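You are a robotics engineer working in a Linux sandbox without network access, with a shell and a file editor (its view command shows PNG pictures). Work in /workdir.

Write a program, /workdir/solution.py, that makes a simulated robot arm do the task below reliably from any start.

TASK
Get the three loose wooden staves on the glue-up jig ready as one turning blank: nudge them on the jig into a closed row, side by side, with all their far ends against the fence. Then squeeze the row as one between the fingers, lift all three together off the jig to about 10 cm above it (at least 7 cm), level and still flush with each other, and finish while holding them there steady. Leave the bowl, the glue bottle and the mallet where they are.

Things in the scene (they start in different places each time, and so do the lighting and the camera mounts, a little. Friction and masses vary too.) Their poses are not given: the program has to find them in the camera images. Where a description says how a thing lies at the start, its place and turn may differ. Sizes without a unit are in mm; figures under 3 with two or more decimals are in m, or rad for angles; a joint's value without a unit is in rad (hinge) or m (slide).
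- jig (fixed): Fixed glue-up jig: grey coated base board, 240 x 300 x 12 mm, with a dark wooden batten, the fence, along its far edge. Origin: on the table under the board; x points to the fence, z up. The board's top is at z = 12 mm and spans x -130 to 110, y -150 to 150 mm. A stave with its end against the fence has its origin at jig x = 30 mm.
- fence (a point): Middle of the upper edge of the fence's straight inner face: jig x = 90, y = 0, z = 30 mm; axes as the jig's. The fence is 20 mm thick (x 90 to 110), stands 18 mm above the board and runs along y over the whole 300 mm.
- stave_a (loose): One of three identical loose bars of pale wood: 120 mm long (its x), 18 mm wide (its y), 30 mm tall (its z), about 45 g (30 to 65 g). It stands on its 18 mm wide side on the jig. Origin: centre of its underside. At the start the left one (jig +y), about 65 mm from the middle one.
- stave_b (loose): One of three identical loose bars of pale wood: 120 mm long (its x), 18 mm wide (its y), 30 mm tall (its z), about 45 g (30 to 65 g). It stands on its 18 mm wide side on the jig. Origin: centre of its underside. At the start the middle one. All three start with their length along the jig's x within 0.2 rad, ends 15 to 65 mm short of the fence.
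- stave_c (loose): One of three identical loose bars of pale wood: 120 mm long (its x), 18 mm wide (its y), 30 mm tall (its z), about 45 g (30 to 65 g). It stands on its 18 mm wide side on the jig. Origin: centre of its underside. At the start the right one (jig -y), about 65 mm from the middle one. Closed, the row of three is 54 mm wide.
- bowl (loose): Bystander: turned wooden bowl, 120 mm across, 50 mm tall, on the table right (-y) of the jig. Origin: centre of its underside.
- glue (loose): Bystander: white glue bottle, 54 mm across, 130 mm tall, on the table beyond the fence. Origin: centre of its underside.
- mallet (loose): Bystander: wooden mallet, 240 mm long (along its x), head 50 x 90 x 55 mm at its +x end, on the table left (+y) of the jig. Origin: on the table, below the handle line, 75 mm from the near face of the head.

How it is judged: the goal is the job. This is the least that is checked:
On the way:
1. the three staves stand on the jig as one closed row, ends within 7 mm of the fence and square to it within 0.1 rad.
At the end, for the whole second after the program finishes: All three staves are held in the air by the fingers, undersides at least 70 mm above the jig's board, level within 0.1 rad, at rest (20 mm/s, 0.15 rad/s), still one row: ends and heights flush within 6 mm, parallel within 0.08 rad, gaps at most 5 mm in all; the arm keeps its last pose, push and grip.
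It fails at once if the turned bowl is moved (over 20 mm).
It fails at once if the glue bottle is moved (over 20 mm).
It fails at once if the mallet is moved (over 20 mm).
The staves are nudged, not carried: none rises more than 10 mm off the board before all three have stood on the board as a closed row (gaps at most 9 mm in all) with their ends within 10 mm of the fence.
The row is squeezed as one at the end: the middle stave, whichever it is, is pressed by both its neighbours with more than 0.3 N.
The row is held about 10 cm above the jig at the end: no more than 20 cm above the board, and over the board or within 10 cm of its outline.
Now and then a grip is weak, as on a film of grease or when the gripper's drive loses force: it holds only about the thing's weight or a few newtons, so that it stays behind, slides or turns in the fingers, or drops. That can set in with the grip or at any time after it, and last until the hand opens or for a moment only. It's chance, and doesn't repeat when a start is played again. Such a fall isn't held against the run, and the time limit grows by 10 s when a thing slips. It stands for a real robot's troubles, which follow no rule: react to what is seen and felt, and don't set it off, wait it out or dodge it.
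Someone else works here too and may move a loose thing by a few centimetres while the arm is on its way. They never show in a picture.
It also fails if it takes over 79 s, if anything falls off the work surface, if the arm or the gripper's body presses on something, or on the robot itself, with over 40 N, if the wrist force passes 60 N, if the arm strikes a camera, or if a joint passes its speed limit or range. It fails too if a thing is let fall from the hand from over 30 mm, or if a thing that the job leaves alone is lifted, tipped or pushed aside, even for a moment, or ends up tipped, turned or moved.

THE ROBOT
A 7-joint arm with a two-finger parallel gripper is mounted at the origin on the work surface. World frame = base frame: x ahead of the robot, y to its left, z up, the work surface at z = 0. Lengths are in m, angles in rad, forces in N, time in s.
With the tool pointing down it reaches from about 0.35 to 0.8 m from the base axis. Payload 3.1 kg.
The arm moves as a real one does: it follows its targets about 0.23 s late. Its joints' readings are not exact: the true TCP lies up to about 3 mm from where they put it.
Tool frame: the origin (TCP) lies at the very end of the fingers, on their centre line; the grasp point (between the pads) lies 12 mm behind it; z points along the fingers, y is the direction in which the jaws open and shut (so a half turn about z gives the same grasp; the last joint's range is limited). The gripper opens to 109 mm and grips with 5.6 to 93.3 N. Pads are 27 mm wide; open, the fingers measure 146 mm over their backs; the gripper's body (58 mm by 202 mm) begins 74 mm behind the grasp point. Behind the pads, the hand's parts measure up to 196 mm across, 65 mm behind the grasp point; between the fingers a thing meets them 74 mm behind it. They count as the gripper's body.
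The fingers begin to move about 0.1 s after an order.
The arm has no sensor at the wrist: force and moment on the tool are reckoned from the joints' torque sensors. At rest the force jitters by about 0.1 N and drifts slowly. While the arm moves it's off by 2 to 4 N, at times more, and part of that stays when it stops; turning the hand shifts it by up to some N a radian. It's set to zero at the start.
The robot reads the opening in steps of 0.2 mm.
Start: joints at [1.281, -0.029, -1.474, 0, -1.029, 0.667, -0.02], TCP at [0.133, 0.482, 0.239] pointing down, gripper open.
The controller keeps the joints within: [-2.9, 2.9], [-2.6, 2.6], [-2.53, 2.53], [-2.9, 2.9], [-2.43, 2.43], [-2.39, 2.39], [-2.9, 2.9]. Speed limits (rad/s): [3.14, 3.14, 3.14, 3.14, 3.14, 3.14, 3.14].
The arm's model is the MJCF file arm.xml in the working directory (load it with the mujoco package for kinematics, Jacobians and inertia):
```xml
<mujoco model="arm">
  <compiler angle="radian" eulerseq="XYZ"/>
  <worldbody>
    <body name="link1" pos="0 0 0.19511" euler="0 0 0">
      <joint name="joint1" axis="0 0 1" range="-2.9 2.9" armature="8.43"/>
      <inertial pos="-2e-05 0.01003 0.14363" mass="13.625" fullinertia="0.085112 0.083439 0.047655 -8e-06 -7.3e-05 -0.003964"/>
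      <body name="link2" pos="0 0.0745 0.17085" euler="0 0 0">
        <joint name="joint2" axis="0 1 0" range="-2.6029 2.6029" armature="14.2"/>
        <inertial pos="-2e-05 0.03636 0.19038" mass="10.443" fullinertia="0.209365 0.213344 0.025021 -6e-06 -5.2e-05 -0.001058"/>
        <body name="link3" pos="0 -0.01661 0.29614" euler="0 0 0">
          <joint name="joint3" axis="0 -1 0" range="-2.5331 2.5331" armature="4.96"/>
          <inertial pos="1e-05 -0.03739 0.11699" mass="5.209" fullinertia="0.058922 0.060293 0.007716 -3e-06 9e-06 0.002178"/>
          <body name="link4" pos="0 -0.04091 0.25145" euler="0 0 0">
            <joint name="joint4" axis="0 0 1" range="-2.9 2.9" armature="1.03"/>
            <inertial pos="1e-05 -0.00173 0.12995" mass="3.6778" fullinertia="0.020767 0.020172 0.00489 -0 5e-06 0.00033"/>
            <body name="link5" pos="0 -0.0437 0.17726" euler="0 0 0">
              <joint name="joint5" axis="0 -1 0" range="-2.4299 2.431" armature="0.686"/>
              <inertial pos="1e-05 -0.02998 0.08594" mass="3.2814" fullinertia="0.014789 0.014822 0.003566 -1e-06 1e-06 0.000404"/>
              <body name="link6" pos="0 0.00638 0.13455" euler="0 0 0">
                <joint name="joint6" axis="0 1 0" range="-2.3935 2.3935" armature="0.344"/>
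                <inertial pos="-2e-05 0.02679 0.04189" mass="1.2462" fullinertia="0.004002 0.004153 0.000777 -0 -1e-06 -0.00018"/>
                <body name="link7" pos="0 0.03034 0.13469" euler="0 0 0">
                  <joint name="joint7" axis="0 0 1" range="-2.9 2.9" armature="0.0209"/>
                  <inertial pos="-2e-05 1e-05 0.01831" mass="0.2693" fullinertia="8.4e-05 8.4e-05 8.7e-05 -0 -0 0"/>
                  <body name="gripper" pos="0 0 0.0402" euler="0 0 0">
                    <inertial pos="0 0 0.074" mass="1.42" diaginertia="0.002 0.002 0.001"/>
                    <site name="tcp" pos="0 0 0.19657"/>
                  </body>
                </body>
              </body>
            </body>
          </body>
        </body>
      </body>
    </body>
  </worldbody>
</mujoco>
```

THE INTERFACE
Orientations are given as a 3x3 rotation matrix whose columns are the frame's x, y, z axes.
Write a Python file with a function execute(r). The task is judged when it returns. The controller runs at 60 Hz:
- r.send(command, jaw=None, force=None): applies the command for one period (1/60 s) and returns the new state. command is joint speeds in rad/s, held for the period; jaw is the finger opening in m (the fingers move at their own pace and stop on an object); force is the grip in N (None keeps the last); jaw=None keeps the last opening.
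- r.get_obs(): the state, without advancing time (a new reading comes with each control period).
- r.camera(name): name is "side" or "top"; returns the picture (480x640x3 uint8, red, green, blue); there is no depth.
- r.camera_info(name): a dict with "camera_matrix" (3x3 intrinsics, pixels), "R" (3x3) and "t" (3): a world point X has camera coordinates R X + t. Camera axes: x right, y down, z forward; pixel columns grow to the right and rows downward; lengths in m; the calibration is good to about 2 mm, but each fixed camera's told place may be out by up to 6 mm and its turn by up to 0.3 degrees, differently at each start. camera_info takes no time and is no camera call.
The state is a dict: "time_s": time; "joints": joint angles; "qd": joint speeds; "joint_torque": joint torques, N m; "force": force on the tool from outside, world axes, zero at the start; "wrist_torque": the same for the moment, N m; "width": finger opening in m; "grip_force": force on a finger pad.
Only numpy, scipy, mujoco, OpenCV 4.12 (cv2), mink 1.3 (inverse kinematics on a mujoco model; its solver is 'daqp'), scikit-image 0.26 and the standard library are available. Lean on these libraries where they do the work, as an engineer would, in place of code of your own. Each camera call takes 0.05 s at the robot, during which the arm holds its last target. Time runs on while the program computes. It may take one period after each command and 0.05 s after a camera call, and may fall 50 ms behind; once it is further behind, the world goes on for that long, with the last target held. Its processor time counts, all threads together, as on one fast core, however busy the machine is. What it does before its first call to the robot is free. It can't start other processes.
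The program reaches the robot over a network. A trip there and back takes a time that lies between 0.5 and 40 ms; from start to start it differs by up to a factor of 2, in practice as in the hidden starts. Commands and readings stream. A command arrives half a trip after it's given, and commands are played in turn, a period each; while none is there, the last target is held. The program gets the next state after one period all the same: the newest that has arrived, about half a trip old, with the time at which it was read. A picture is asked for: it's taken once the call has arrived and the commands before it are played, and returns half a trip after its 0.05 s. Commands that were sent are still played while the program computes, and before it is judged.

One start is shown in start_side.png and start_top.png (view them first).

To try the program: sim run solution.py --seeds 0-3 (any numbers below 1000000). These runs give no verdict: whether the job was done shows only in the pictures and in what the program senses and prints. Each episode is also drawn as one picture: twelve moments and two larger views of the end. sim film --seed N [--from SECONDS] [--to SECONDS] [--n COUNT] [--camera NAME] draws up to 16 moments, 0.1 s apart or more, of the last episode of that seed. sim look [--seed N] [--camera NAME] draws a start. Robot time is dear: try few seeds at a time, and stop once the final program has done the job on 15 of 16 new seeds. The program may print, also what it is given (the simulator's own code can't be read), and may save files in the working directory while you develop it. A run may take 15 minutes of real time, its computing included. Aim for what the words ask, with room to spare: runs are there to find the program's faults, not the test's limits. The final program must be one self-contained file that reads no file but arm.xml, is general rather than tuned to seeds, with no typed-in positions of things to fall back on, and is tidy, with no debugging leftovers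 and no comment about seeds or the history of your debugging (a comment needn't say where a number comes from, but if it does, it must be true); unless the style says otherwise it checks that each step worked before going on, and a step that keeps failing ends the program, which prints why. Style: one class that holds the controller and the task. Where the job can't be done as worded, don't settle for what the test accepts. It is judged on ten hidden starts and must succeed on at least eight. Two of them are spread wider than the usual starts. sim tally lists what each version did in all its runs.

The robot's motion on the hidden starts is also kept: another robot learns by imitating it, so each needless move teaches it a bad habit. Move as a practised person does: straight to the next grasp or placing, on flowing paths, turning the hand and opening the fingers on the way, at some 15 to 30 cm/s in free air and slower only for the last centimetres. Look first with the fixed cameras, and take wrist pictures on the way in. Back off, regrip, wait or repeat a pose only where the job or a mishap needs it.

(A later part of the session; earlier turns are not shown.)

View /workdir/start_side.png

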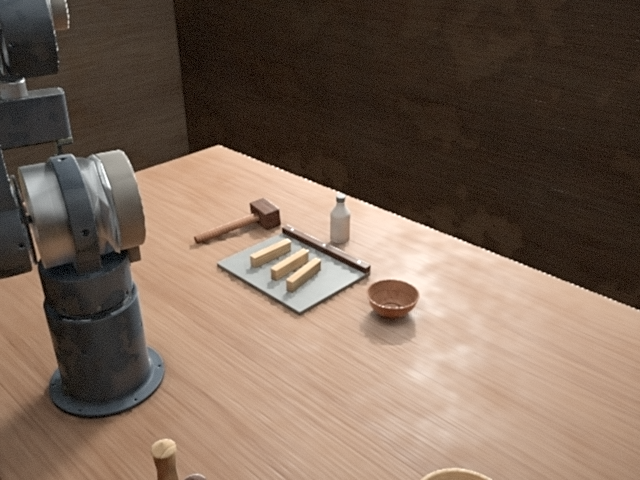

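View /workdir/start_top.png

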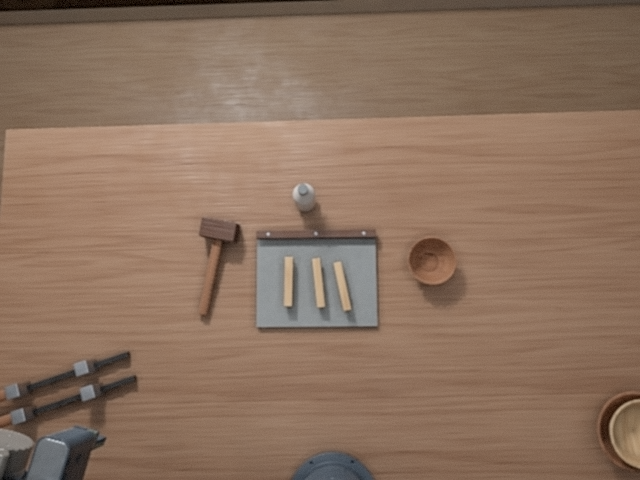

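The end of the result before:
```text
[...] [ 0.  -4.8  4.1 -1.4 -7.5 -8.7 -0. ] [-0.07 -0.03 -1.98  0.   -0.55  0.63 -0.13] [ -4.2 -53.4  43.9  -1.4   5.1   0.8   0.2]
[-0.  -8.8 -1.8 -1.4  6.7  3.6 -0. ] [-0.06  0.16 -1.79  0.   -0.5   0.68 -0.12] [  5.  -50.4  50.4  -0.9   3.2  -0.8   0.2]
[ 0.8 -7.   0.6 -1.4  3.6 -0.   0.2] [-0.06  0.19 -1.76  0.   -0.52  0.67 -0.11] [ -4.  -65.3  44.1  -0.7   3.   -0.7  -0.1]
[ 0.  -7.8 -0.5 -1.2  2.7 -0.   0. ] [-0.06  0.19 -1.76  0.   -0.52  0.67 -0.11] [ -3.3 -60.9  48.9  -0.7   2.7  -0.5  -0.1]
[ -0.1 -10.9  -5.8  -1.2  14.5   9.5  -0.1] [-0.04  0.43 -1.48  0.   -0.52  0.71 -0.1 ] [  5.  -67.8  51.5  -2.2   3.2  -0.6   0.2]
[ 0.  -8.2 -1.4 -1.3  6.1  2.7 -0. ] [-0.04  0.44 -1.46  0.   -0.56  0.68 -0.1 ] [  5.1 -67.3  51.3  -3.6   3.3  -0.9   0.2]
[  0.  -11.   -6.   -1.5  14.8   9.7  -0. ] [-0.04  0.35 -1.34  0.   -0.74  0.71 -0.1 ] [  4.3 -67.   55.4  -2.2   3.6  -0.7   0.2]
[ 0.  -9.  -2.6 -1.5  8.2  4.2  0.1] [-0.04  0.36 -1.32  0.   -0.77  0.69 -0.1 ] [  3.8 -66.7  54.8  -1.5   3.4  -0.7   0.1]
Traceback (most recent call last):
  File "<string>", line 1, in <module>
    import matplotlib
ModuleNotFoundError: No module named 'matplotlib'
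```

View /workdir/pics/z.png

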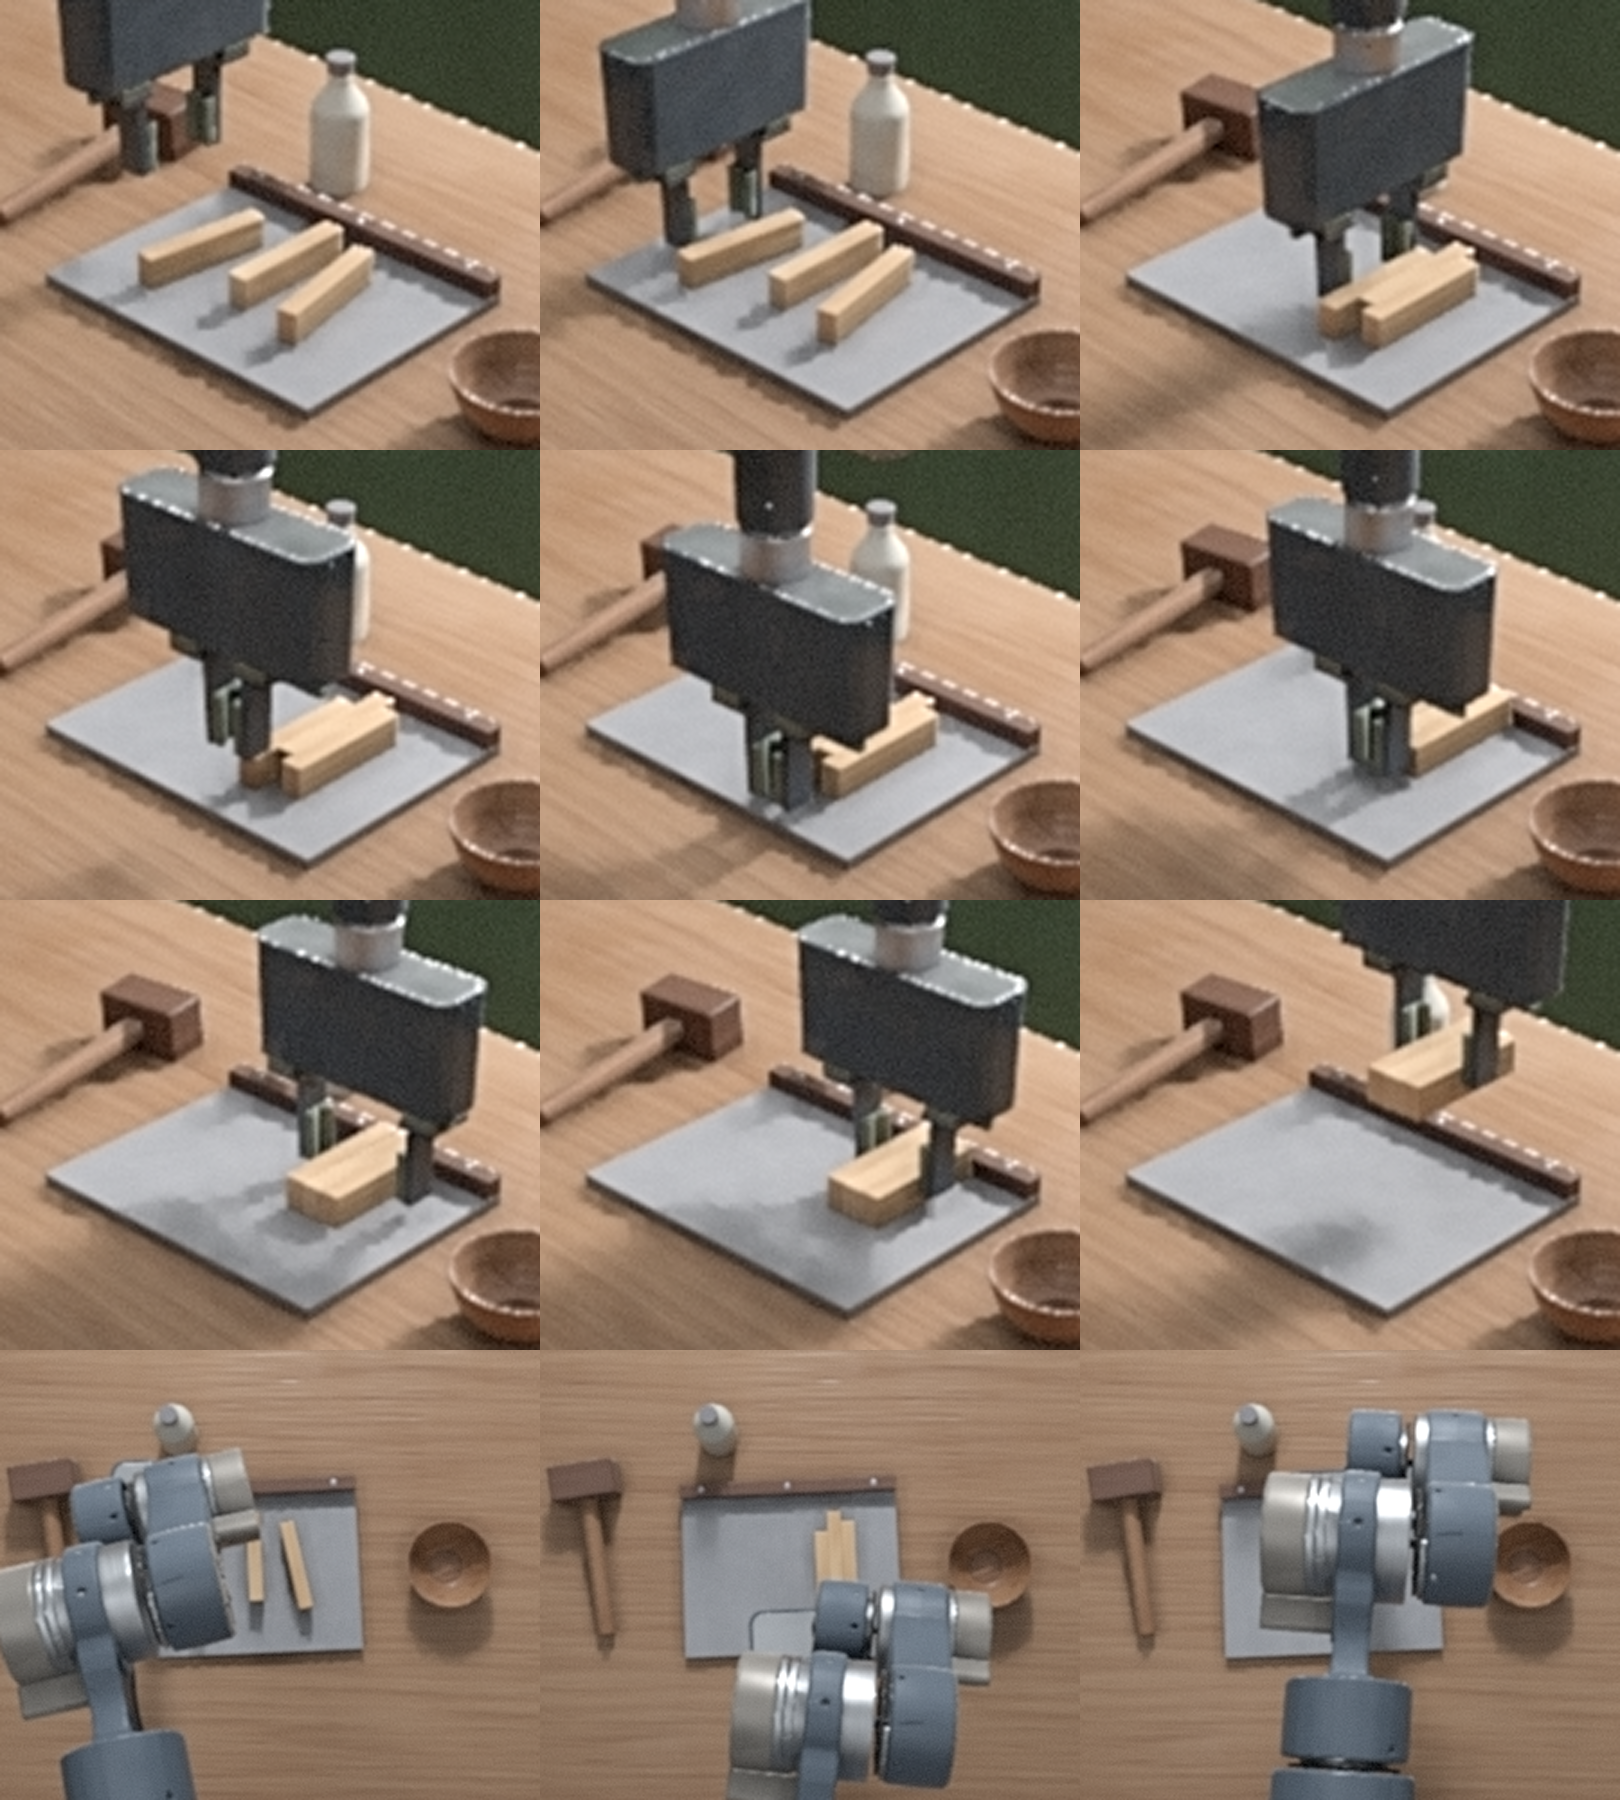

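```bash
cd /workdir; cat > dev/fing.py <<'E'
import numpy as np,cv2,mujoco
def execute(r):
    m=mujoco.MjModel.from_xml_path('arm.xml');d=mujoco.MjData(m)
    q=np.array([1.281, -0.029, -1.474, 0, -1.029, 0.667, -0.02]);o=[]
    for g,n in(([0,-.85,-1.2,0,-.7,.52,0],150),([0,-.85,-1.2,0,-.7,.52,1.57],80)):
        u=np.linspace(0,1,n+1);s=np.diff(u**3*(10-15*u+6*u*u))
        for k in s:r.send((g-q)*k*60,.012)
        for k in range(30):ob=r.send(np.zeros(7))
        q=np.array(g);d.qpos[:]=ob['joints'];mujoco.mj_forward(m,d);i=r.camera_info('top');X=i['R']@d.site_xpos[0]+i['t'];u,v=(i['camera_matrix']@X/X[2])[:2].astype(int)
        print(X[2]/538*1000/4,'mm/px',u,v);im=r.camera('top');o.append(cv2.resize(im[v-20:v+150,u-90:u+90],None,fx=4,fy=4,interpolation=2))
    cv2.imwrite('/workdir/pics/z.png',np.hstack(o)[...,::-1])
E
sim run dev/fing.py --seeds 4
cat > dev/sweep.py <<'E'
import mujoco,numpy as np
from multiprocessing import Pool
def run(seed):
    g=np.random.default_rng(seed);mu=g.uniform(.25,.7)
    while 1:
        st=np.c_[g.uniform(-35,15,3),np.array([65,0,-65])+g.uniform(-10,10,3),g.uniform(-200,200,3)]/1000
        if seed%2: st[g.integers(3),0]+=g.uniform(-.04,.04)
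        if st[:,0].max()<.027:break
    b=''.join(f'<body pos="{x} {y} .015" euler="0 0 {a}"><freejoint/><geom type="box" size=".06 .009 .015" mass="{g.uniform(.03,.065)}"/></body>' for x,y,a in st)
    xc=min(.01,st[0,0]+np.clip(st[:,0].mean()-st[0,0],-.008,.008));h=min(.04,.048-abs(xc-st[0,0]))+.003
    m=mujoco.MjModel.from_xml_string(f'<mujoco><compiler angle="radian"/><option cone="elliptic" impratio="10" integrator="implicitfast"/><default><geom friction="{mu}" solref=".005 1"/></default><worldbody><geom type="plane" size="1 1 1"/><geom type="box" pos=".1 0 .009" size=".01 .15 .009"/>{b}<body pos="{xc} 0 .027"><joint name="j" type="slide" axis="0 1 0"/><geom type="box" pos="{h} 0 0" size=".003 .0135 .02" friction="1" mass="1"/><geom type="box" pos="{-h} 0 0" size=".003 .0135 .02" friction="1" mass="1"/></body></worldbody><actuator><position joint="j" kp="5000" kv="200"/></actuator></mujoco>')
    d=mujoco.MjData(m);y=st[0,1]+.045;d.qpos[-1]=y;need=99
    while 1:
        y-=.06*.002;d.ctrl[0]=y;mujoco.mj_step(m,d);over=st[2,1]+.045+.0135-d.qpos[-1]
        q=d.qpos[:21].reshape(3,7)
        if q[0,1]-q[2,1]<.0375 and abs(q[:,6]).max()<.01 and abs(q[:,4]).max()<.1:need=over*1000;break
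        if over>.06:break
    return abs(st[1,0]-st[0,0])*1e3,(st[2,0]-st[1,0])*1e3,abs(st[1:,0].mean()-st[0,0])*1e3,st[2,2],need
R=np.array(Pool(4).map(run,range(1200)));np.save('logs/sweep.npy',R)
print('normal',np.percentile(R[::2,4],[50,90,99,100]))
for c in range(3):
  for lo in range(20,70,5):
    k=(abs(R[:,c])>=lo)&(abs(R[:,c])<lo+5)&(abs(np.delete(R[:,:3],c,1)).max(1)<50)
    if k.any():print(c,lo,k.sum(),np.percentile(R[k,4],[50,90,100]).round())
d=np.minimum(60,60-R[:,1]*np.sign(R[:,3]));pred=abs(R[:,3])*1600/np.maximum(d,1)
k=abs(R[:,:3]).max(1)<48;print(np.percentile((R[:,4]-pred)[k],[0,10,50,90,99,100]))
E
python dev/sweep.py
```

View /workdir/pics/z.png

```text
seed 4: stopped at 4.98 s: the program stopped with an error, or used up its computing time (4.98 s)
  peaks (forces smoothed over 0.04 s; joint_speed as a share of its limit): {'wrist_N': 2.25, 'joint_speed': 0.65}
  printed:
    Traceback (most recent call last):
      File "/workdir/dev/fing.py", line 11, in execute
        cv2.imwrite('/workdir/pics/z.png',np.hstack(o)[...,::-1])
                                          ~~~~~~~~~^^^
    ValueError: all the input array dimensions except for the concatenation axis must match exactly, but along dimension 0, the array at index 0 has size 672 and the array at index 1 has size 668
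    0.14425473339048078 mm/px 272 332
    0.14399514224205867 mm/px 272 333
seed 4 drawn, picture: /workdir/pics/film_14_4.png
1 run
normal [ 4.04807952  8.27270171 10.21808649 11.39584609]
0 20 116 [ 5.  8. 12.]
0 25 104 [ 4.  8. 13.]
0 30 100 [ 4.  9. 12.]
0 35 60 [ 4.  8. 11.]
0 40 38 [ 4.  9. 11.]
0 45 20 [ 4.  7. 10.]
0 50 8 [ 6.  9. 10.]
0 55 6 [10. 13. 14.]
0 60 2 [13. 14. 14.]
1 20 134 [ 4.  9. 10.]
1 25 90 [ 3.  9. 11.]
1 30 76 [ 3.  9. 11.]
1 35 59 [ 4.  8. 11.]
1 40 54 [ 4. 10. 13.]
1 45 26 [ 5. 11. 13.]
1 50 7 [ 7. 11. 14.]
1 55 5 [1. 7. 9.]
1 65 1 [5. 5. 5.]
2 20 139 [ 4.  8. 10.]
2 25 101 [ 3.  8. 11.]
2 30 62 [ 3.  8. 10.]
2 35 30 [ 5.  8. 11.]
2 40 18 [3. 8. 9.]
2 45 11 [4. 7. 8.]
2 50 2 [1. 2. 3.]
2 55 2 [51. 89. 99.]
[-8.49421722 -1.72457438  0.25281219  2.85504569  3.7830687   5.65546836]
```

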